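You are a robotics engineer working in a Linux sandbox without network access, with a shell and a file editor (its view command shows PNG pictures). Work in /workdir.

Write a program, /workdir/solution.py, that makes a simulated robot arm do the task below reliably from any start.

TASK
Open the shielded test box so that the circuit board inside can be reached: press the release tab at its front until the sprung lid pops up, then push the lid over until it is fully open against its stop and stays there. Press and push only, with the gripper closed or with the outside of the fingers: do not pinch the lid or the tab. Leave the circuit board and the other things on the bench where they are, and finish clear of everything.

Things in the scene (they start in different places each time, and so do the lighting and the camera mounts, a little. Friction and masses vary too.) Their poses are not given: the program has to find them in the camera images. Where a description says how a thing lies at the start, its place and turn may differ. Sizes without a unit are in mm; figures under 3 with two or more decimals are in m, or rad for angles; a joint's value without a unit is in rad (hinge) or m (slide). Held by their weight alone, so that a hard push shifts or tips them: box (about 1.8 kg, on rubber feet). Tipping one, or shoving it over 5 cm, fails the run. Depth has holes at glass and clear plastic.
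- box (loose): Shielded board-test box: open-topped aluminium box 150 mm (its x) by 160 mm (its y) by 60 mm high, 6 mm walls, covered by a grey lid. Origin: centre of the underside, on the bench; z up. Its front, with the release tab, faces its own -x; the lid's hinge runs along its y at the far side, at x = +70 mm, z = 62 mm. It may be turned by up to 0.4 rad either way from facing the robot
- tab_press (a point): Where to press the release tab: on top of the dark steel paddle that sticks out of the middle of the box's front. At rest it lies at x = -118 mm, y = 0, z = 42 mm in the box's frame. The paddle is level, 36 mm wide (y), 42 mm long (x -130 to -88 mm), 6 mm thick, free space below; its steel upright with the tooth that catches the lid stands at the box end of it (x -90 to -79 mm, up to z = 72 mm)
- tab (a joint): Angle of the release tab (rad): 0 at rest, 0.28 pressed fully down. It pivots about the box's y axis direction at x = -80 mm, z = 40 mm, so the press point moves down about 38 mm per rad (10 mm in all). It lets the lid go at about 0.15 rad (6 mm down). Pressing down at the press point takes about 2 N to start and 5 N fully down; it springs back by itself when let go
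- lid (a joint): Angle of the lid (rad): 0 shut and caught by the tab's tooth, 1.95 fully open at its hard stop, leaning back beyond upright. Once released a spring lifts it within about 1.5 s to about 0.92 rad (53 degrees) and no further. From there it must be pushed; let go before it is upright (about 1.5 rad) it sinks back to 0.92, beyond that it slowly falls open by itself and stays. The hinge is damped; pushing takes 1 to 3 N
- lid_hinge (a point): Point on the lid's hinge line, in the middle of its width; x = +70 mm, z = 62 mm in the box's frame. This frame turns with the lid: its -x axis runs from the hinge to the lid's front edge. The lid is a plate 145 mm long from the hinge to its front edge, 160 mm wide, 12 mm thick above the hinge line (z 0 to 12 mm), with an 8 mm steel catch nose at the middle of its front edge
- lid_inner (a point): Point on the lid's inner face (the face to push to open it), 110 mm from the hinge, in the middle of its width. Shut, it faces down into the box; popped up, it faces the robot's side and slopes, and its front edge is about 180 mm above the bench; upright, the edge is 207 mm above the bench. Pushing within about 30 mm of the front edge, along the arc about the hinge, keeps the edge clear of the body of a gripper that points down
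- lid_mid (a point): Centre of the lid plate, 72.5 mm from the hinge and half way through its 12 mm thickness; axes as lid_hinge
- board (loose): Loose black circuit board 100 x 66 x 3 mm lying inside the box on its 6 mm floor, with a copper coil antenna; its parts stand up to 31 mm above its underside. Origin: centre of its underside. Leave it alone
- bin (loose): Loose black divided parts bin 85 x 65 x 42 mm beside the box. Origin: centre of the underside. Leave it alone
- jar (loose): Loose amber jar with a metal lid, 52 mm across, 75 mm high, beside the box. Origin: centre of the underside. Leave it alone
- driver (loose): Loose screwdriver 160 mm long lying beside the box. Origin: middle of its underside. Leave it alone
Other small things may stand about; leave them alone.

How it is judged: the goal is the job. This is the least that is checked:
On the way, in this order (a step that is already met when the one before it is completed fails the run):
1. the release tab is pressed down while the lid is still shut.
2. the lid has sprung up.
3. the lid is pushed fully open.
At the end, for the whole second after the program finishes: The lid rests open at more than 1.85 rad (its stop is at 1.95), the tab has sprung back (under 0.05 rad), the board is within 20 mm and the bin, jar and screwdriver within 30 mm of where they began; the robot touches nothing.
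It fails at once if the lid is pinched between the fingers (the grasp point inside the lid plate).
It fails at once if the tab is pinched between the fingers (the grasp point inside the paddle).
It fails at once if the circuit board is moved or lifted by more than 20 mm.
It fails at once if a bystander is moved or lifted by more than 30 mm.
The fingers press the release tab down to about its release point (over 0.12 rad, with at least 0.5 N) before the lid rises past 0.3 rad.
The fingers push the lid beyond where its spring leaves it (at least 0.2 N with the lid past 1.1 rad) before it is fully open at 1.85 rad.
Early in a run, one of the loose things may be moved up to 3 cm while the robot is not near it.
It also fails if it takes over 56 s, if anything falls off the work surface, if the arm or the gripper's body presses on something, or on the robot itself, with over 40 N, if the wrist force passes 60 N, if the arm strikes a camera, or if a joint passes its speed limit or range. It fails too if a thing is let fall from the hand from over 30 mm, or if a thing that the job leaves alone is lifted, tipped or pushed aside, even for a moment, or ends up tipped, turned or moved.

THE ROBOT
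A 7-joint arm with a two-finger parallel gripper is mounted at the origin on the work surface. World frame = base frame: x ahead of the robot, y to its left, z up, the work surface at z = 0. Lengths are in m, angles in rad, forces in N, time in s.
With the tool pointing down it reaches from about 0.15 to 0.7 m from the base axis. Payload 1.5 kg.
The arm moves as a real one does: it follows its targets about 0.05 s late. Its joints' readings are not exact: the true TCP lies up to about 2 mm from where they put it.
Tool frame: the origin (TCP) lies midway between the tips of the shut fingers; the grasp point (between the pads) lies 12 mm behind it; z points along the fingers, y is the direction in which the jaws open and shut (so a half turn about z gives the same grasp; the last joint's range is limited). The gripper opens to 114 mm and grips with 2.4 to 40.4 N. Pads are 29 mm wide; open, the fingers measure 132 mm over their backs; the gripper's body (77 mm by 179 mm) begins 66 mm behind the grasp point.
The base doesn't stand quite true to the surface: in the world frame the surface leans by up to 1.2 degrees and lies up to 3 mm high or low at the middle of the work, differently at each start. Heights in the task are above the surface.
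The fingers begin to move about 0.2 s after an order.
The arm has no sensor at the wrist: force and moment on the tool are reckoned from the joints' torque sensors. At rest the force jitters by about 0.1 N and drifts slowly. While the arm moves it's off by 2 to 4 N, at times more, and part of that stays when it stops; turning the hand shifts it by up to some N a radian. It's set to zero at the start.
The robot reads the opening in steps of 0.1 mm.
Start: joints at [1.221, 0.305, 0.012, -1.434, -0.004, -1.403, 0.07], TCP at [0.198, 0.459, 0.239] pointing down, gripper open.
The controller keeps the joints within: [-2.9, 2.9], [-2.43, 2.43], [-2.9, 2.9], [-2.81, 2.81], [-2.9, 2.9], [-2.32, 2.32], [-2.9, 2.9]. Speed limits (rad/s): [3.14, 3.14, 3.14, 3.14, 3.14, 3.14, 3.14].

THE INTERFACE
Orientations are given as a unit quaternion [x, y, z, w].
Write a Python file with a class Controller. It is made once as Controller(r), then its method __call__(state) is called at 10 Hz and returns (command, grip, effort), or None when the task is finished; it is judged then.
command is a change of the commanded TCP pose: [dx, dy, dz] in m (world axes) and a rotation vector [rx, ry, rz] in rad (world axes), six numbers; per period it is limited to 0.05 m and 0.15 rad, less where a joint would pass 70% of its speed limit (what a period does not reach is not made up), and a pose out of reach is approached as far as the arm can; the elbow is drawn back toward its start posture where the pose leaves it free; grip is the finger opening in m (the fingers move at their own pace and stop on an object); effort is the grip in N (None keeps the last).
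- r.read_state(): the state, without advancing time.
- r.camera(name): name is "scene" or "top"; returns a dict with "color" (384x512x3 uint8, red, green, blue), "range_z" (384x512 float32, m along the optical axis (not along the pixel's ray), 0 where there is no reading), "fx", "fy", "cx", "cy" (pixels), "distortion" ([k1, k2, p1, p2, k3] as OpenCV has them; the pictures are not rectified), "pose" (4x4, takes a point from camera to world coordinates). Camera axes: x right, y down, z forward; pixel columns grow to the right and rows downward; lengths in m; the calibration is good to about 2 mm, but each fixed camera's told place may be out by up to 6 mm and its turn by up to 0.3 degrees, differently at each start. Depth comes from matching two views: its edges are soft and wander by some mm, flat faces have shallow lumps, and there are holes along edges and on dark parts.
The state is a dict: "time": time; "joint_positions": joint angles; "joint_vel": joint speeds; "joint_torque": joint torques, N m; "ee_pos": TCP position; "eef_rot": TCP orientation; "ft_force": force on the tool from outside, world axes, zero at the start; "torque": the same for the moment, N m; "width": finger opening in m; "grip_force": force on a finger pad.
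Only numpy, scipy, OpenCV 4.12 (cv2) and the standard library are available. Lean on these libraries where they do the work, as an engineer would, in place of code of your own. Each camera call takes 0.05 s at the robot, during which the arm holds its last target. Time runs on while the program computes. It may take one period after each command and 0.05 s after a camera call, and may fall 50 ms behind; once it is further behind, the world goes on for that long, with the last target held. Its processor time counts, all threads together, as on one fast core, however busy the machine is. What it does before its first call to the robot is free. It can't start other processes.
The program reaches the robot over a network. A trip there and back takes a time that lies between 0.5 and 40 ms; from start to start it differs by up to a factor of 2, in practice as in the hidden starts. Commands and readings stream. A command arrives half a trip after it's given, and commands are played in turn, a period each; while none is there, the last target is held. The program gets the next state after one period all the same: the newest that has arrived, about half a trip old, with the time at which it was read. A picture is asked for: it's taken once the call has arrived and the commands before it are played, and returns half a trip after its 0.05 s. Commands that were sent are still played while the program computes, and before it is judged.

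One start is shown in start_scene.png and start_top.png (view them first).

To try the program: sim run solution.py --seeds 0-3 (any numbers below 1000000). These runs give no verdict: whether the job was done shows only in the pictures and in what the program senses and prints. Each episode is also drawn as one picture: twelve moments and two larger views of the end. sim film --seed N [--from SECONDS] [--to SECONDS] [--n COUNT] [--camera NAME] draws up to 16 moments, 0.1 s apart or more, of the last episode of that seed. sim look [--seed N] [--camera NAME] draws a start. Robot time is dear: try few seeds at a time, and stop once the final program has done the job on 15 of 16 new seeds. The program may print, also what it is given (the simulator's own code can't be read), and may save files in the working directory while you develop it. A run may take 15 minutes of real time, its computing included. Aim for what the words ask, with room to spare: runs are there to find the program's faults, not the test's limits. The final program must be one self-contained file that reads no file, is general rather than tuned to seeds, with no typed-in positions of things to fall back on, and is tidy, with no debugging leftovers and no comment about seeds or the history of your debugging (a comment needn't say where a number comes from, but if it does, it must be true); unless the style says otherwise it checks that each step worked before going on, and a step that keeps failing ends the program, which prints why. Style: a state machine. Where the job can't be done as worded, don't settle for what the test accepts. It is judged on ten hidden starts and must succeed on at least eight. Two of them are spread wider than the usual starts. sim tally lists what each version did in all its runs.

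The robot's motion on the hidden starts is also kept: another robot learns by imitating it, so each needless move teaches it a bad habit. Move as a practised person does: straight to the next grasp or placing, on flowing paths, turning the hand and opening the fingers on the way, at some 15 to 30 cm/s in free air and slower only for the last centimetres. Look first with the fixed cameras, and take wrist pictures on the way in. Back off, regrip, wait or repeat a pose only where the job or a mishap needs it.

View /workdir/start_scene.png

View /workdir/start_top.png

```bash
cd /workdir; ls -la; sim --help; python3 -V; python3 -c "import matplotlib; print('mpl')"; nproc
```

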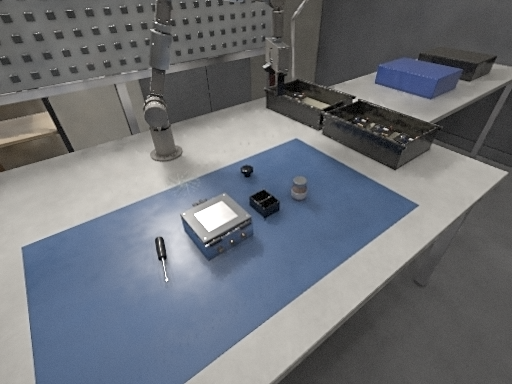

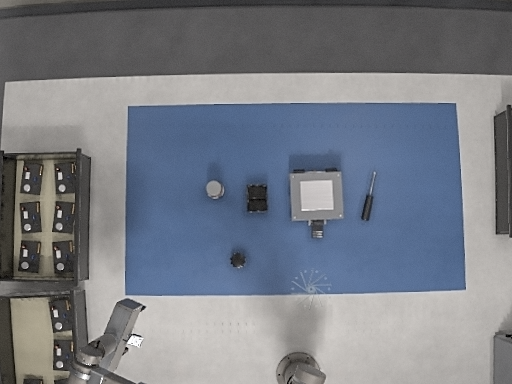

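```text
total 524
drwxr-xr-x  3 agent agent   4096 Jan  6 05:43 .
drwxr-xr-x 23 root  root    4096 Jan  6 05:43 ..
drwxr-xr-x  2 agent agent   4096 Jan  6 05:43 pics
-rw-r--r--  1 agent agent 270009 Jan  1  1970 start_scene.png
-rw-r--r--  1 agent agent 250840 Jan  1  1970 start_top.png
usage: sim [-h] {run,look,film,tally} ...

positional arguments:
  {run,look,film,tally}

options:
  -h, --help            show this help message and exit
Python 3.13.15
4
Traceback (most recent call last):
  File "<string>", line 1, in <module>
    import matplotlib; print('mpl')
    ^^^^^^^^^^^^^^^^^
ModuleNotFoundError: No module named 'matplotlib'
```

```bash
cd /workdir; sim run --help; sim look --help; sim film --help; ls pics
mkdir -p dev; cat > dev/cap.py <<'E'
import numpy as np, pickle, time, os
class Controller:
    def __init__(s, r):
        s.r=r
    def __call__(s, st):
        d={n:s.r.camera(n) for n in ("top","scene")}
        d['top2']=s.r.camera('top')
        d['st']=st
        print(st)
        for n in ("top","scene"): print({k:v for k,v in d[n].items() if k not in('color','range_z')})
        pickle.dump(d,open('/workdir/dev/cap_%d.pkl'%time.time_ns(),'wb'))
        return None
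E
sim run dev/cap.py --seeds 0-5; ls dev pics
```

```text
usage: sim run [-h] [--seeds SEEDS] [--film] program

positional arguments:
  program

options:
  -h, --help     show this help message and exit
  --seeds SEEDS
  --film
usage: sim look [-h] [--seed SEED] [--camera CAMERA]

options:
  -h, --help       show this help message and exit
  --seed SEED
  --camera CAMERA
usage: sim film [-h] [--seed SEED] [--from START] [--to STOP] [--n N]
                [--camera CAMERA]

options:
  -h, --help       show this help message and exit
  --seed SEED
  --from START
  --to STOP
  --n N
  --camera CAMERA
seed 0: ran (1.46 s)
  peaks (forces smoothed over 0.04 s; joint_speed as a share of its limit): {'wrist_N': 0.11, 'joint_speed': 0.0}
  printed:
    {'time': 0.0, 'joint_positions': array([ 1.22236683e+00,  3.04909453e-01,  1.45229843e-02, -1.43878725e+00,
            1.20974866e-03, -1.40278829e+00,  6.90355932e-02]), 'joint_vel': array([ 0.00275414, -0.00077565, -0.0010846 , -0.00013147, -0.00335387,
            0.00233013, -0.00158847]), 'joint_torque': array([ -0.08498498, -20.21002449,  -0.66168813,   8.27767164,
            -0.42833241,  -0.35837095,   0.02478195]), 'ee_pos': array([0.19439571, 0.45866242, 0.23646225]), 'eef_rot': array([ 8.34536566e-01,  5.50940199e-01, -3.61742046e-03, -7.29027960e-04]), 'ft_force': array([0., 0., 0.]), 'torque': array([-0.00402182, -0.00260146, -0.00604945]), 'grip_force': 0.0, 'width': 0.11424}
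    {'fx': 467.76528953082413, 'fy': 467.76528953082413, 'cx': 258.1942001334, 'cy': 187.02348053206325, 'distortion': array([-0.13821078,  0.        ,  0.        ,  0.        ,  0.        ]), 'pose': array([[-0.00734885, -0.99540686,  0.09545252,  0.43602824],
           [-0.99992487,  0.00825145,  0.00906467,  0.08323734],
           [-0.00981066, -0.09537873, -0.99539271,  1.49625601],
           [ 0.        ,  0.        ,  0.        ,  1.        ]])}
    {'fx': 280.7180096637002, 'fy': 280.7180096637002, 'cx': 261.8934685785116, 'cy': 190.98409131300096, 'distortion': array([0.0167765, 0.       , 0.       , 0.       , 0.       ]), 'pose': array([[ 0.61659123,  0.52637519, -0.58544378,  1.09643071],
           [ 0.78720583, -0.4017675 ,  0.46785665, -0.31826122],
           [ 0.01105585, -0.74934107, -0.66209194,  0.67360941],
           [ 0.        ,  0.        ,  0.        ,  1.        ]])}
seed 1: ran (1.46 s)
  peaks (forces smoothed over 0.04 s; joint_speed as a share of its limit): {'wrist_N': 0.41, 'joint_speed': 0.01}
  printed:
    {'time': 0.0, 'joint_positions': array([ 1.22304536e+00,  3.04910675e-01,  1.46887703e-02, -1.43875473e+00,
            1.34754953e-03, -1.40003067e+00,  6.86481246e-02]), 'joint_vel': array([-0.00239587,  0.00023135, -0.00052118,  0.0017609 , -0.01313843,
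           -0.00292976, -0.0054335 ]), 'joint_torque': array([ -0.39149438, -19.84285965,  -0.61217054,   8.33707353,
            -0.3397153 ,  -0.17752042,   0.0201035 ]), 'ee_pos': array([0.1942681 , 0.45969002, 0.23646183]), 'eef_rot': array([ 0.8342096 ,  0.55143906, -0.00256592, -0.00164907]), 'ft_force': array([0., 0., 0.]), 'torque': array([ 0.00596966, -0.0136583 ,  0.00404095]), 'grip_force': 0.0, 'width': 0.11424}
    {'fx': 467.76528953082413, 'fy': 467.76528953082413, 'cx': 258.1942001334, 'cy': 187.02348053206325, 'distortion': array([-0.13821078,  0.        ,  0.        ,  0.        ,  0.        ]), 'pose': array([[-2.01467353e-02, -9.96028561e-01,  8.67249374e-02,
             4.43117838e-01],
           [-9.99794565e-01,  2.02635243e-02,  4.66446445e-04,
             1.12128893e-01],
           [-2.22194686e-03, -8.66977236e-02, -9.96232186e-01,
             1.51687397e+00],
           [ 0.00000000e+00,  0.00000000e+00,  0.00000000e+00,
             1.00000000e+00]])}
    {'fx': 280.7180096637002, 'fy': 280.7180096637002, 'cx': 261.8934685785116, 'cy': 190.98409131300096, 'distortion': array([0.0167765, 0.       , 0.       , 0.       , 0.       ]), 'pose': array([[ 0.63816315,  0.47996696, -0.60197966,  1.10945996],
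           [ 0.76989207, -0.40163447,  0.49593947, -0.33145687],
           [-0.00374122, -0.77994966, -0.62583108,  0.62886363],
           [ 0.        ,  0.        ,  0.        ,  1.        ]])}
seed 2: ran (1.46 s)
  peaks (forces smoothed over 0.04 s; joint_speed as a share of its limit): {'wrist_N': 0.04, 'joint_speed': 0.0}
  printed:
    {'time': 0.0, 'joint_positions': array([ 1.22248828e+00,  3.04908491e-01,  1.46401332e-02, -1.43880562e+00,
            1.22546615e-03, -1.40275533e+00,  6.89898664e-02]), 'joint_vel': array([ 1.41553695e-03, -6.45466255e-05,  7.31557764e-04, -1.34126848e-03,
           -3.00196572e-03,  2.33090911e-04, -2.32754440e-03]), 'joint_torque': array([-1.03155730e-01, -2.02877615e+01, -6.10691979e-01,  8.27893126e+00,
           -4.28575321e-01, -3.68475056e-01, -3.53857426e-03]), 'ee_pos': array([0.19428849, 0.45871818, 0.23645253]), 'eef_rot': array([ 8.34460409e-01,  5.51055448e-01, -3.62649945e-03, -7.53669651e-04]), 'ft_force': array([0., 0., 0.]), 'torque': array([ 0.00150344,  0.00784353, -0.00427188]), 'grip_force': 0.0, 'width': 0.11424}
    {'fx': 467.76528953082413, 'fy': 467.76528953082413, 'cx': 258.1942001334, 'cy': 187.02348053206325, 'distortion': array([-0.13821078,  0.        ,  0.        ,  0.        ,  0.        ]), 'pose': array([[ 0.01452943, -0.99446987,  0.1040124 ,  0.42408595],
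           [-0.9998671 , -0.01521942, -0.00584312,  0.10633502],
           [ 0.00739382, -0.10391368, -0.99455884,  1.5191272 ],
           [ 0.        ,  0.        ,  0.        ,  1.        ]])}
    {'fx': 280.7180096637002, 'fy': 280.7180096637002, 'cx': 261.8934685785116, 'cy': 190.98409131300096, 'distortion': array([0.0167765, 0.       , 0.       , 0.       , 0.       ]), 'pose': array([[ 0.60822098,  0.5232637 , -0.59687716,  1.11317367],
           [ 0.79375513, -0.40518129,  0.45363081, -0.31372789],
           [-0.00447493, -0.74968208, -0.66178301,  0.65713178],
           [ 0.        ,  0.        ,  0.        ,  1.        ]])}
seed 3: ran (1.46 s)
  peaks (forces smoothed over 0.04 s; joint_speed as a share of its limit): {'wrist_N': 0.37, 'joint_speed': 0.01}
  printed:
    {'time': 0.0, 'joint_positions': array([ 1.21841631e+00,  3.04897241e-01,  1.44465536e-02, -1.43392120e+00,
            1.11681265e-03, -1.40284515e+00,  6.87786078e-02]), 'joint_vel': array([ 0.00667665,  0.00011032,  0.00900921,  0.00039863,  0.00901477,
           -0.00082024,  0.0080719 ]), 'joint_torque': array([  0.4112564 , -20.18640791,  -0.37345926,  10.50002861,
            -0.3343793 ,  -0.28882962,   0.0251099 ]), 'ee_pos': array([0.19688431, 0.45959873, 0.2382523 ]), 'eef_rot': array([ 0.83557302,  0.54937267, -0.00166297, -0.00215109]), 'ft_force': array([0., 0., 0.]), 'torque': array([-0.00397307, -0.00552328, -0.00844606]), 'grip_force': 0.0, 'width': 0.11424}
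    {'fx': 467.76528953082413, 'fy': 467.76528953082413, 'cx': 258.1942001334, 'cy': 187.02348053206325, 'distortion': array([-0.13821078,  0.        ,  0.        ,  0.        ,  0.        ]), 'pose': array([[ 0.02353332, -0.99516192,  0.09538837,  0.41231558],
           [-0.99966339, -0.02238215,  0.01312042,  0.10188033],
           [-0.01092195, -0.09566503, -0.99535366,  1.51589217],
           [ 0.        ,  0.        ,  0.        ,  1.        ]])}
    {'fx': 280.7180096637002, 'fy': 280.7180096637002, 'cx': 261.8934685785116, 'cy': 190.98409131300096, 'distortion': array([0.0167765, 0.       , 0.       , 0.       , 0.       ]), 'pose': array([[ 0.61347028,  0.536353  , -0.57963753,  1.10151143],
           [ 0.78963248, -0.40581673,  0.46021009, -0.32385023],
           [ 0.01160846, -0.74002584, -0.67247825,  0.6688181 ],
           [ 0.        ,  0.        ,  0.        ,  1.        ]])}
seed 4: ran (1.46 s)
  peaks (forces smoothed over 0.04 s; joint_speed as a share of its limit): {'wrist_N': 0.23, 'joint_speed': 0.0}
  printed:
    {'time': 0.0, 'joint_positions': array([ 1.22296913e+00,  3.04915457e-01,  1.46153684e-02, -1.43873714e+00,
            1.20790082e-03, -1.40055074e+00,  6.88603682e-02]), 'joint_vel': array([-0.00221567, -0.00040879, -0.00346123,  0.00048997, -0.01615772,
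           -0.00436956, -0.00750075]), 'joint_torque': array([-2.84361111e-01, -1.98707828e+01, -5.89132295e-01,  8.31065941e+00,
           -3.76585933e-01,  3.50490757e-02, -4.95551159e-03]), 'ee_pos': array([0.19432289, 0.45949407, 0.23647263]), 'eef_rot': array([ 0.83430141,  0.55130002, -0.00271909, -0.00143148]), 'ft_force': array([0., 0., 0.]), 'torque': array([ 0.01568785, -0.01126767,  0.01684695]), 'grip_force': 0.0, 'width': 0.11424}
    {'fx': 467.76528953082413, 'fy': 467.76528953082413, 'cx': 258.1942001334, 'cy': 187.02348053206325, 'distortion': array([-0.13821078,  0.        ,  0.        ,  0.        ,  0.        ]), 'pose': array([[ 0.01189915, -0.9955064 ,  0.09394365,  0.43693068],
           [-0.99989746, -0.0110976 ,  0.00905015,  0.10272921],
           [-0.00796693, -0.0940417 , -0.99553638,  1.52279337],
           [ 0.        ,  0.        ,  0.        ,  1.        ]])}
    {'fx': 280.7180096637002, 'fy': 280.7180096637002, 'cx': 261.8934685785116, 'cy': 190.98409131300096, 'distortion': array([0.0167765, 0.       , 0.       , 0.       , 0.       ]), 'pose': array([[ 0.60524883,  0.49773172, -0.62123826,  1.12007559],
           [ 0.79580405, -0.39718066,  0.4571033 , -0.29259924],
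           [-0.01922901, -0.77104517, -0.63649006,  0.66042961],
           [ 0.        ,  0.        ,  0.        ,  1.        ]])}
seed 5: ran (1.46 s)
  peaks (forces smoothed over 0.04 s; joint_speed as a share of its limit): {'wrist_N': 0.27, 'joint_speed': 0.0}
  printed:
    {'time': 0.0, 'joint_positions': array([ 1.22275857e+00,  3.04919700e-01,  1.45296408e-02, -1.43881505e+00,
            1.06889625e-03, -1.40279843e+00,  6.89905289e-02]), 'joint_vel': array([ 0.0080546 , -0.00137778,  0.00024792,  0.00057929, -0.00057116,
           -0.00622317,  0.00285584]), 'joint_torque': array([ -0.16048113, -20.38418059,  -0.6937804 ,   8.24947389,
            -0.42418422,  -0.3293531 ,   0.03369551]), 'ee_pos': array([0.19425101, 0.45871354, 0.23645144]), 'eef_rot': array([ 8.34407979e-01,  5.51135160e-01, -3.59514783e-03, -6.59493380e-04]), 'ft_force': array([0., 0., 0.]), 'torque': array([-0.0013258 ,  0.00354876,  0.00568869]), 'grip_force': 0.0, 'width': 0.11424}
    {'fx': 467.76528953082413, 'fy': 467.76528953082413, 'cx': 258.1942001334, 'cy': 187.02348053206325, 'distortion': array([-0.13821078,  0.        ,  0.        ,  0.        ,  0.        ]), 'pose': array([[-0.0161763 , -0.9956579 ,  0.09167161,  0.42851466],
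           [-0.99986248,  0.01644299,  0.00215463,  0.09643642],
           [-0.00365263, -0.09162415, -0.99578696,  1.50504555],
           [ 0.        ,  0.        ,  0.        ,  1.        ]])}
    {'fx': 280.7180096637002, 'fy': 280.7180096637002, 'cx': 261.8934685785116, 'cy': 190.98409131300096, 'distortion': array([0.0167765, 0.       , 0.       , 0.       , 0.       ]), 'pose': array([[ 0.62273837,  0.51959919, -0.58499026,  1.10276209],
           [ 0.78193395, -0.38666581,  0.48894667, -0.33423675],
           [ 0.02786056, -0.7619096 , -0.64708389,  0.65311929],
           [ 0.        ,  0.        ,  0.        ,  1.        ]])}
6 run
dev:
cap.py
cap_1799214237208690014.pkl
cap_1799214237294990923.pkl
cap_1799214237300199725.pkl
cap_1799214237365412884.pkl
cap_1799214242586132939.pkl
cap_1799214242925122818.pkl

pics:
```

```bash
cd /workdir; cat > dev/v.py <<'E'
import numpy as np, pickle, glob, cv2
def cloud(c):
    K=np.array([[c['fx'],0,c['cx']],[0,c['fy'],c['cy']],[0,0,1]])
    v,u=np.mgrid[:384,:512]
    n=cv2.undistortPoints(np.stack([u,v],-1).reshape(-1,1,2).astype(np.float32),K,c['distortion']).reshape(384,512,2)
    z=c['range_z']
    P=np.dstack([n*z[...,None],z])
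    return P@c['pose'][:3,:3].T+c['pose'][:3,3]
if __name__=='__main__':
  rows=[]
  for f in sorted(glob.glob('dev/cap_*.pkl')):
    d=pickle.load(open(f,'rb')); row=[]
    for n in('top','scene'):
        c=d[n];P=cloud(c)
        m=(c['range_z']>0)&(abs(P[...,2]-.074)<.012)&(P[...,0]>.3)&(P[...,0]<.7)&(abs(P[...,1])<.25)
        v,u=np.nonzero(m);u0,v0=int(np.median(u)),int(np.median(v))
        h=cv2.applyColorMap(np.clip((P[...,2]+.015)/.11*255,0,255).astype(np.uint8),cv2.COLORMAP_TURBO);h[c['range_z']==0]=0
        for im in(c['color'][...,::-1],h):
            row.append(cv2.resize(im[v0-55:v0+55,u0-55:u0+55],None,fx=4,fy=4,interpolation=cv2.INTER_NEAREST))
    rows.append(np.hstack(row))
  cv2.imwrite('dev/a.png',np.vstack(rows[:3]));cv2.imwrite('dev/b.png',np.vstack(rows[3:]))
E
python3 dev/v.py
```

View /workdir/dev/a.png

View /workdir/dev/b.png

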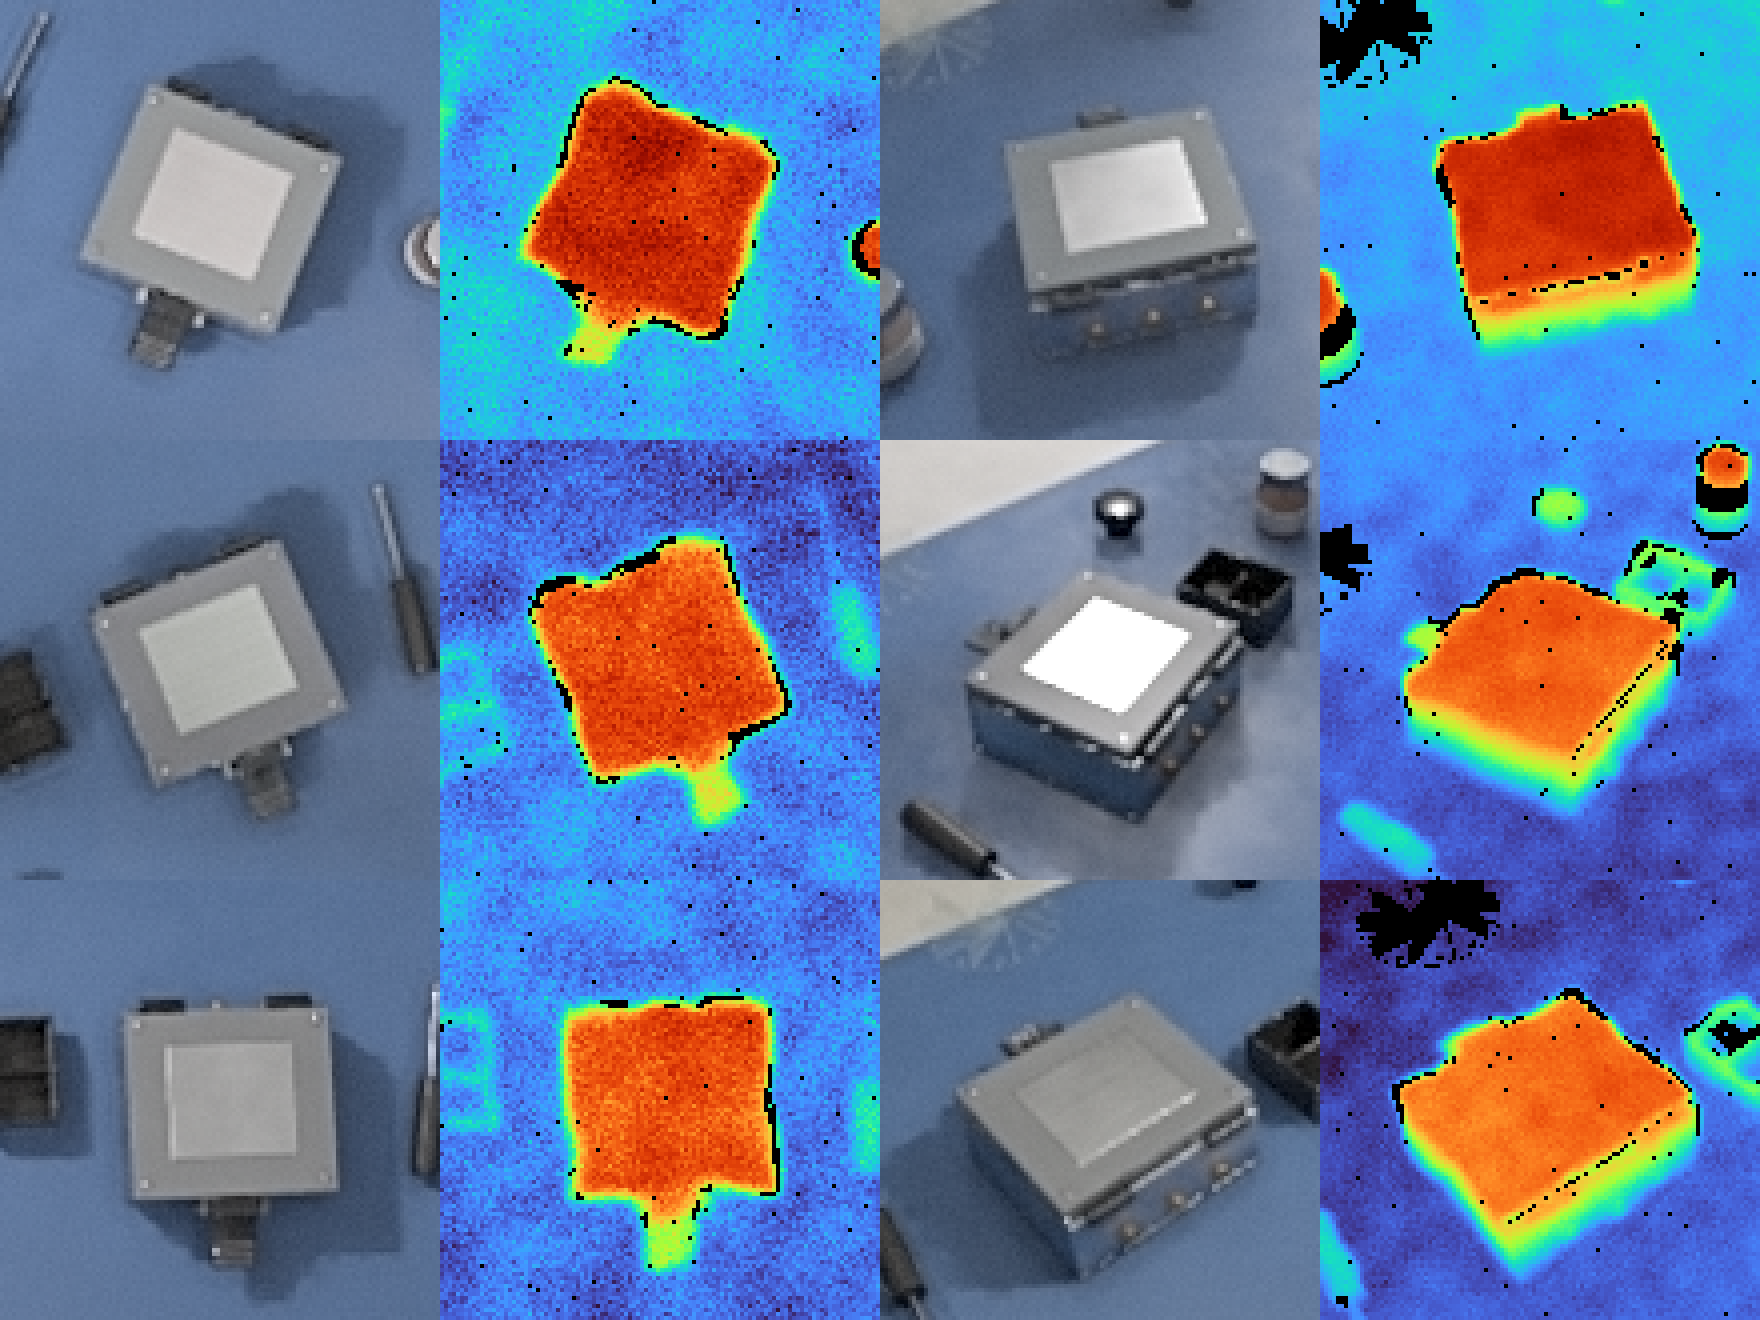

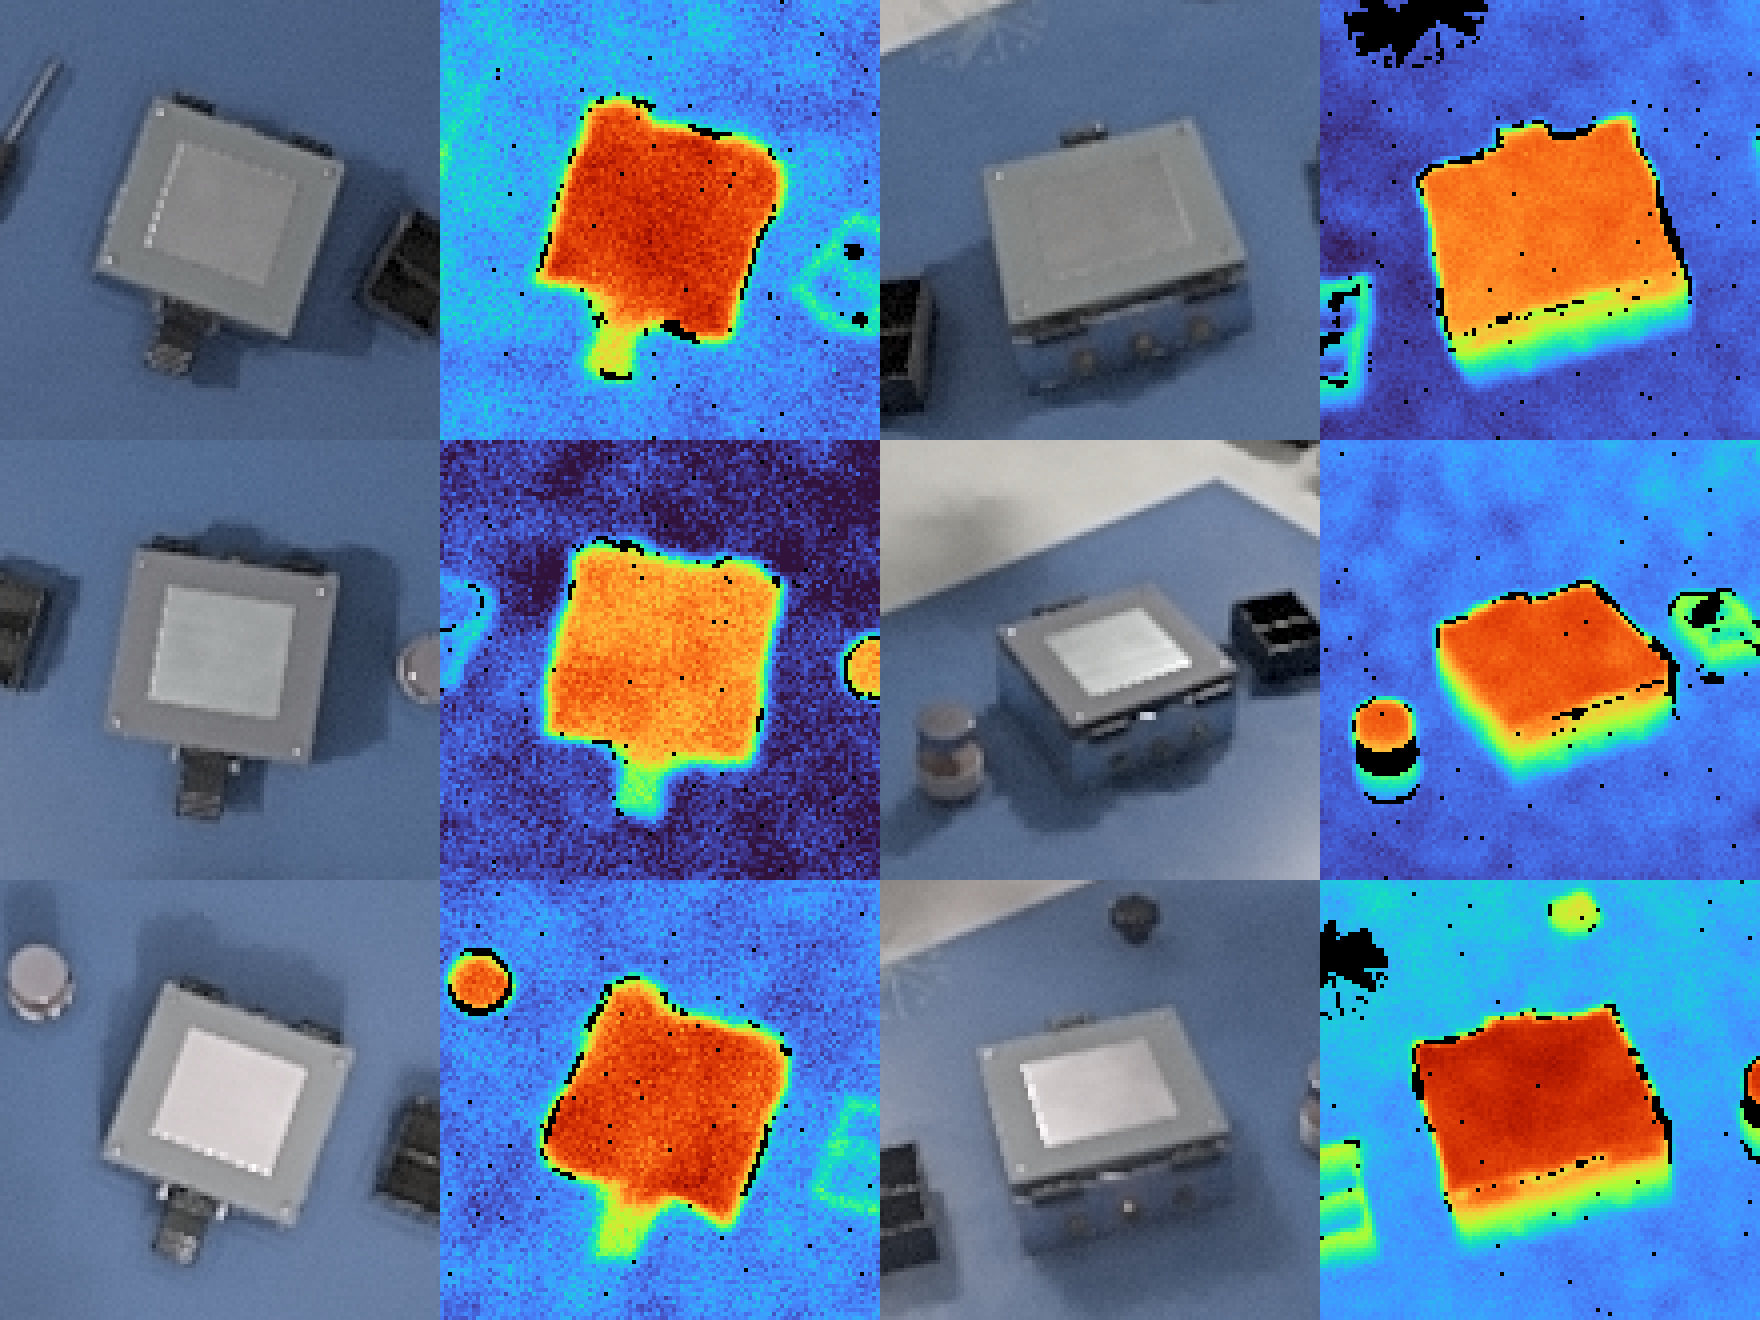

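```bash
cd /workdir; cat > dev/perc.py <<'E'
import cv2
import numpy as np
from scipy.optimize import least_squares
from scipy.spatial.transform import Rotation

cv2.setNumThreads(1)

# The box, in its own frame (m, rad).
HINGE = np.array([0.070, 0.0, 0.062])
LID_LENGTH, LID_WIDTH, LID_THICKNESS = 0.145, 0.160, 0.012
LID_TOP = HINGE[2] + LID_THICKNESS
LID_CENTRE_X = HINGE[0] - LID_LENGTH / 2
TAB_PRESS = np.array([-0.118, 0.0, 0.042])


class Frame:
    """A rigid frame given in the world."""

    def __init__(self, origin, rotation):
        self.origin, self.rotation = origin, rotation
        self.axes = rotation.as_matrix()

    def to_world(self, points):
        return np.asarray(points) @ self.axes.T + self.origin

    def to_local(self, points):
        return (np.asarray(points) - self.origin) @ self.axes


class View:
    """One picture, with every second depth pixel as a point in the world."""

    STRIDE = 2
    _rays = {}

    def __init__(self, name, picture):
        self.color = picture["color"]
        self.pose = np.asarray(picture["pose"])
        self.distortion = np.asarray(picture["distortion"])
        self.matrix = np.array([[picture["fx"], 0, picture["cx"]],
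                                [0, picture["fy"], picture["cy"]], [0, 0, 1]])
        depth = picture["range_z"]
        if name not in self._rays:
            rows, cols = np.mgrid[:depth.shape[0]:self.STRIDE, :depth.shape[1]:self.STRIDE]
            pixels = np.stack([cols, rows], -1).reshape(-1, 1, 2).astype(float)
            flat = cv2.undistortPoints(pixels, self.matrix, self.distortion)
            self._rays[name] = cv2.convertPointsToHomogeneous(flat).reshape(-1, 3)
        depth = depth[::self.STRIDE, ::self.STRIDE].ravel()
        seen = depth > 0
        self.points = (self._rays[name][seen] * depth[seen, None]) @ self.pose[:3, :3].T + self.pose[:3, 3]

    def colors_at(self, points):
        """Colours at an (n, m, 3) array of world points."""
        local = (points.reshape(-1, 3) - self.pose[:3, 3]) @ self.pose[:3, :3]
        pixels, _ = cv2.projectPoints(local, np.zeros(3), np.zeros(3), self.matrix, self.distortion)
        pixels = pixels.reshape(*points.shape[:2], 2).astype(np.float32)
        return cv2.remap(self.color, pixels, None, cv2.INTER_LINEAR).astype(np.float32)


def find_bench(view):
    """The work surface as a frame whose z is its normal."""
    x, y, z = view.points.T
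    points = view.points[(x > 0.15) & (np.hypot(x, y) < 0.75) & (np.abs(z) < 0.03)][::3]
    design = np.column_stack([points[:, :2], np.ones(len(points))])
    inliers = np.ones(len(points), bool)
    for band in (0.012, 0.008, 0.006, 0.006):
        plane = np.linalg.lstsq(design[inliers], points[inliers, 2], rcond=None)[0]
        inliers = np.abs(design @ plane - points[:, 2]) < band
    lean = Rotation.from_rotvec([plane[1], -plane[0], 0.0])
    return Frame(np.array([0.0, 0.0, plane[2]]), lean)


def box_frame(bench, x, y, yaw, z=0.0):
    """The frame of a box whose lid is centred over (x, y) of the bench."""
    rotation = bench.rotation * Rotation.from_euler("z", yaw)
    return Frame(bench.to_world([x, y, z]) - rotation.apply([LID_CENTRE_X, 0, 0]), rotation)


def find_lid_roughly(points):
    """Centre and turn (modulo a quarter turn) of the lid-sized flat patch among bench-frame points."""
    cell, corner, shape = 0.004, np.array([0.1, -0.7]), (200, 350)
    level = points[np.abs(points[:, 2] - LID_TOP) < 0.012]
    cells = np.round((level[:, :2] - corner) / cell).astype(int)
    cells = cells[np.all((cells >= 0) & (cells < shape), axis=1)]
    grid = np.zeros(shape, np.uint8)
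    grid[cells[:, 0], cells[:, 1]] = 1
    grid = cv2.morphologyEx(grid, cv2.MORPH_CLOSE, np.ones((4, 4), np.uint8), anchor=(-1,-1)) if 0 else cv2.morphologyEx(grid, cv2.MORPH_CLOSE, np.ones((5, 5), np.uint8))
    grid = cv2.morphologyEx(grid, cv2.MORPH_OPEN, cv2.getStructuringElement(cv2.MORPH_ELLIPSE, (17, 17)))
    best, best_misfit = None, 0.05
    for contour in cv2.findContours(grid, cv2.RETR_EXTERNAL, cv2.CHAIN_APPROX_SIMPLE)[0]:
        centre, size, angle = cv2.minAreaRect(contour)
        misfit = np.abs(np.sort(size) * cell - [LID_LENGTH, LID_WIDTH]).sum()
        if misfit < best_misfit:
            best, best_misfit = (*(corner + cell * np.array(centre[::-1])), -np.radians(angle)), misfit
    return best


def count_paddle_points(view, box):
    offset = np.abs(box.to_local(view.points) - TAB_PRESS)
    return np.count_nonzero(np.all(offset < [0.018, 0.022, 0.012], axis=1))


def lid_outline():
    """Points round the top of the lid, about its centre, and their outward normals."""
    points, normals = [], []
    half = np.array([LID_LENGTH, LID_WIDTH]) / 2
    for normal in np.array([[1, 0], [-1, 0], [0, 1], [0, -1]]):
        for along in np.linspace(-0.9, 0.9, 19):
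            points.append((normal + along * normal[::-1]) * half)
            normals.append(normal)
    return np.array(points), np.array(normals, float)


OUTLINE, OUTLINE_NORMALS = lid_outline()


def fit_lid_edges(view, bench, guess):
    """Refine (x, y, yaw) on the colour edges of the lid; gives the box frame and the share of edge found."""
    pose = np.array(guess, float)
    local = box_frame(bench, *pose).to_local(view.points)
    on_lid = np.all(np.abs(local - [0, 0, LID_TOP]) < [0.055, 0.06, 0.015], axis=1)
    if on_lid.sum() < 50:
        return None, 0.0
    rise = np.median(local[on_lid, 2]) - LID_TOP
    lever = OUTLINE[:, 0] * OUTLINE_NORMALS[:, 1] - OUTLINE[:, 1] * OUTLINE_NORMALS[:, 0]
    jacobian = np.column_stack([OUTLINE_NORMALS, lever])
    for reach in (0.014, 0.008, 0.005):
        steps = np.arange(-reach - 0.002, reach + 0.0025, 0.001)
        probes = OUTLINE[:, None] + steps[:, None] * OUTLINE_NORMALS[:, None] + [LID_CENTRE_X, 0]
        probes = np.dstack([probes, np.full(probes.shape[:2], LID_TOP)])
        colors = view.colors_at(box_frame(bench, *pose, rise).to_world(probes))
        contrast = np.linalg.norm(colors[:, 4:] - colors[:, :-4], axis=2)
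        edge = steps[2:-2][contrast.argmax(axis=1)]
        shift = least_squares(lambda s: jacobian @ s - edge, np.zeros(3), jac=lambda s: jacobian,
                              loss="cauchy", f_scale=0.0015, x_scale=[1, 1, 10], max_nfev=12).x
        pose += [*Rotation.from_euler("z", pose[2]).apply([*shift[:2], 0])[:2], shift[2]]
    return box_frame(bench, *pose, rise), np.mean(np.abs(jacobian @ shift - edge) < 0.0025)
E
cat > dev/t.py <<'E'
import sys,glob,pickle,time;sys.path.insert(0,'dev')
from perc import *
np.set_printoptions(precision=4,suppress=True)
rows=[]
for f in sorted(glob.glob('dev/cap_*.pkl')):
    d=pickle.load(open(f,'rb'));row=[];print()
    for n in('top','top2','scene'):
        t=time.process_time()
        v=View(n,d[n]);b=find_bench(v);g=find_lid_roughly(b.to_local(v.points))
        if n!='scene':
            c=[count_paddle_points(v,box_frame(b,g[0],g[1],g[2]+k*np.pi/2)) for k in range(4)]
            yaw=g[2]+np.argmax(c)*np.pi/2; yaw=(yaw+np.pi)%(2*np.pi)-np.pi
        box,q=fit_lid_edges(v,b,(g[0],g[1],yaw))
        print(n,np.array([g[0],g[1],yaw]),c,box.origin,box.rotation.as_rotvec(),'rise %.4f q %.2f t %.3f'%(b.to_local(box.origin)[2],q,time.process_time()-t))
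        if n=='top2':continue
        gx,gy=np.meshgrid(np.linspace(-.15,.11,390),np.linspace(-.13,.13,390),indexing='ij')
        im=v.colors_at(box.to_world(np.dstack([gx,gy,0*gx+LID_TOP]))).astype(np.uint8)[...,::-1].copy()
        cv2.rectangle(im,(75,112),(315,330),(0,0,255));row.append(im)
    rows.append(np.vstack(row))
cv2.imwrite('dev/a.png',np.vstack([np.hstack(rows[:3]),np.hstack(rows[3:])]))
a=cv2.imread('start_scene.png');b=cv2.imread('start_top.png')
cv2.imwrite('dev/b.png',np.hstack([cv2.resize(a[0:220,120:340],None,fx=4,fy=4,interpolation=cv2.INTER_CUBIC),cv2.resize(b[164:384,40:340],None,fx=4,fy=4,interpolation=cv2.INTER_CUBIC)]))
E
python3 dev/t.py
```

View /workdir/dev/a.png

View /workdir/dev/b.png

```text

top [ 0.6036 -0.0288 -0.4636] [np.int64(16), np.int64(0), np.int64(0), np.int64(0)] [ 0.6082 -0.0296  0.0095] [ 0.0133  0.0012 -0.3938] rise 0.0006 q 0.93 t 0.043
top2 [ 0.604  -0.026  -0.4636] [np.int64(17), np.int64(0), np.int64(0), np.int64(0)] [ 0.6081 -0.0295  0.0096] [ 0.0134  0.0028 -0.3935] rise 0.0010 q 0.96 t 0.034
scene [ 0.598  -0.032  -0.4636] [np.int64(17), np.int64(0), np.int64(0), np.int64(0)] [ 0.6043 -0.0334  0.0099] [ 0.0155  0.0088 -0.392 ] rise 0.0007 q 0.95 t 0.025

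top [0.5593 0.0325 0.3588] [np.int64(0), np.int64(22), np.int64(0), np.int64(0)] [0.5617 0.037  0.0031] [0.0075 0.0176 0.3583] rise 0.0021 q 0.95 t 0.100
top2 [0.5588 0.0329 0.343 ] [np.int64(0), np.int64(20), np.int64(0), np.int64(0)] [0.5618 0.0368 0.0016] [0.0078 0.0171 0.3568] rise 0.0004 q 0.96 t 0.081
scene [0.5612 0.0241 0.343 ] [np.int64(0), np.int64(20), np.int64(0), np.int64(0)] [ 0.5698  0.0249 -0.0012] [0.0062 0.0151 0.3523] rise 0.0014 q 0.88 t 0.020

top [ 0.592 -0.1    0.   ] [np.int64(0), np.int64(26), np.int64(0), np.int64(0)] [ 0.5903 -0.1019  0.0012] [ 0.0025 -0.021   0.0655] rise -0.0008 q 0.99 t 0.084
top2 [ 0.5882 -0.1023  0.0907] [np.int64(0), np.int64(21), np.int64(0), np.int64(0)] [ 0.5903 -0.102   0.0011] [ 0.0025 -0.0214  0.0682] rise -0.0011 q 0.97 t 0.088
scene [ 0.5865 -0.0992  0.0907] [np.int64(0), np.int64(21), np.int64(0), np.int64(0)] [ 0.592  -0.0983 -0.0032] [ 0.0053 -0.0208  0.0623] rise 0.0005 q 0.91 t 0.022

top [ 0.6164 -0.0946 -0.245 ] [np.int64(17), np.int64(0), np.int64(0), np.int64(0)] [ 0.6224 -0.0926  0.007 ] [ 0.0157 -0.0065 -0.3243] rise -0.0001 q 0.99 t 0.060
top2 [ 0.6166 -0.0968 -0.2783] [np.int64(15), np.int64(0), np.int64(0), np.int64(0)] [ 0.6224 -0.0929  0.0066] [ 0.0153 -0.0061 -0.3242] rise -0.0005 q 0.99 t 0.067
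scene [ 0.6098 -0.0912 -0.2783] [np.int64(15), np.int64(0), np.int64(0), np.int64(0)] [ 0.6147 -0.0918 -0.0047] [ 0.0215  0.0003 -0.3344] rise -0.0005 q 0.97 t 0.022

top [ 0.5099  0.1793 -0.1107] [np.int64(18), np.int64(0), np.int64(0), np.int64(0)] [ 0.5136  0.1762 -0.008 ] [ 0.0185  0.0022 -0.1761] rise 0.0016 q 0.91 t 0.057
top2 [ 0.5111  0.1786 -0.0588] [np.int64(16), np.int64(0), np.int64(0), np.int64(0)] [ 0.5138  0.1761 -0.0071] [ 0.0181  0.0019 -0.1773] rise 0.0026 q 0.93 t 0.065
scene [ 0.5099  0.1726 -0.0588] [np.int64(16), np.int64(0), np.int64(0), np.int64(0)] [0.5147 0.1731 0.0009] [ 0.0169  0.0048 -0.1681] rise 0.0011 q 0.88 t 0.022

top [ 0.5767  0.005  -0.2915] [np.int64(18), np.int64(0), np.int64(0), np.int64(0)] [0.5806 0.0016 0.0037] [-0.006   0.0112 -0.3391] rise 0.0001 q 0.97 t 0.072
top2 [ 0.5776  0.0032 -0.4636] [np.int64(12), np.int64(0), np.int64(0), np.int64(0)] [0.5805 0.0017 0.0046] [-0.0058  0.0103 -0.3386] rise 0.0007 q 0.97 t 0.104
scene [ 0.5778  0.0012 -0.4636] [np.int64(12), np.int64(0), np.int64(0), np.int64(0)] [0.5849 0.0001 0.0099] [-0.0032  0.0144 -0.3304] rise 0.0018 q 0.97 t 0.020
```

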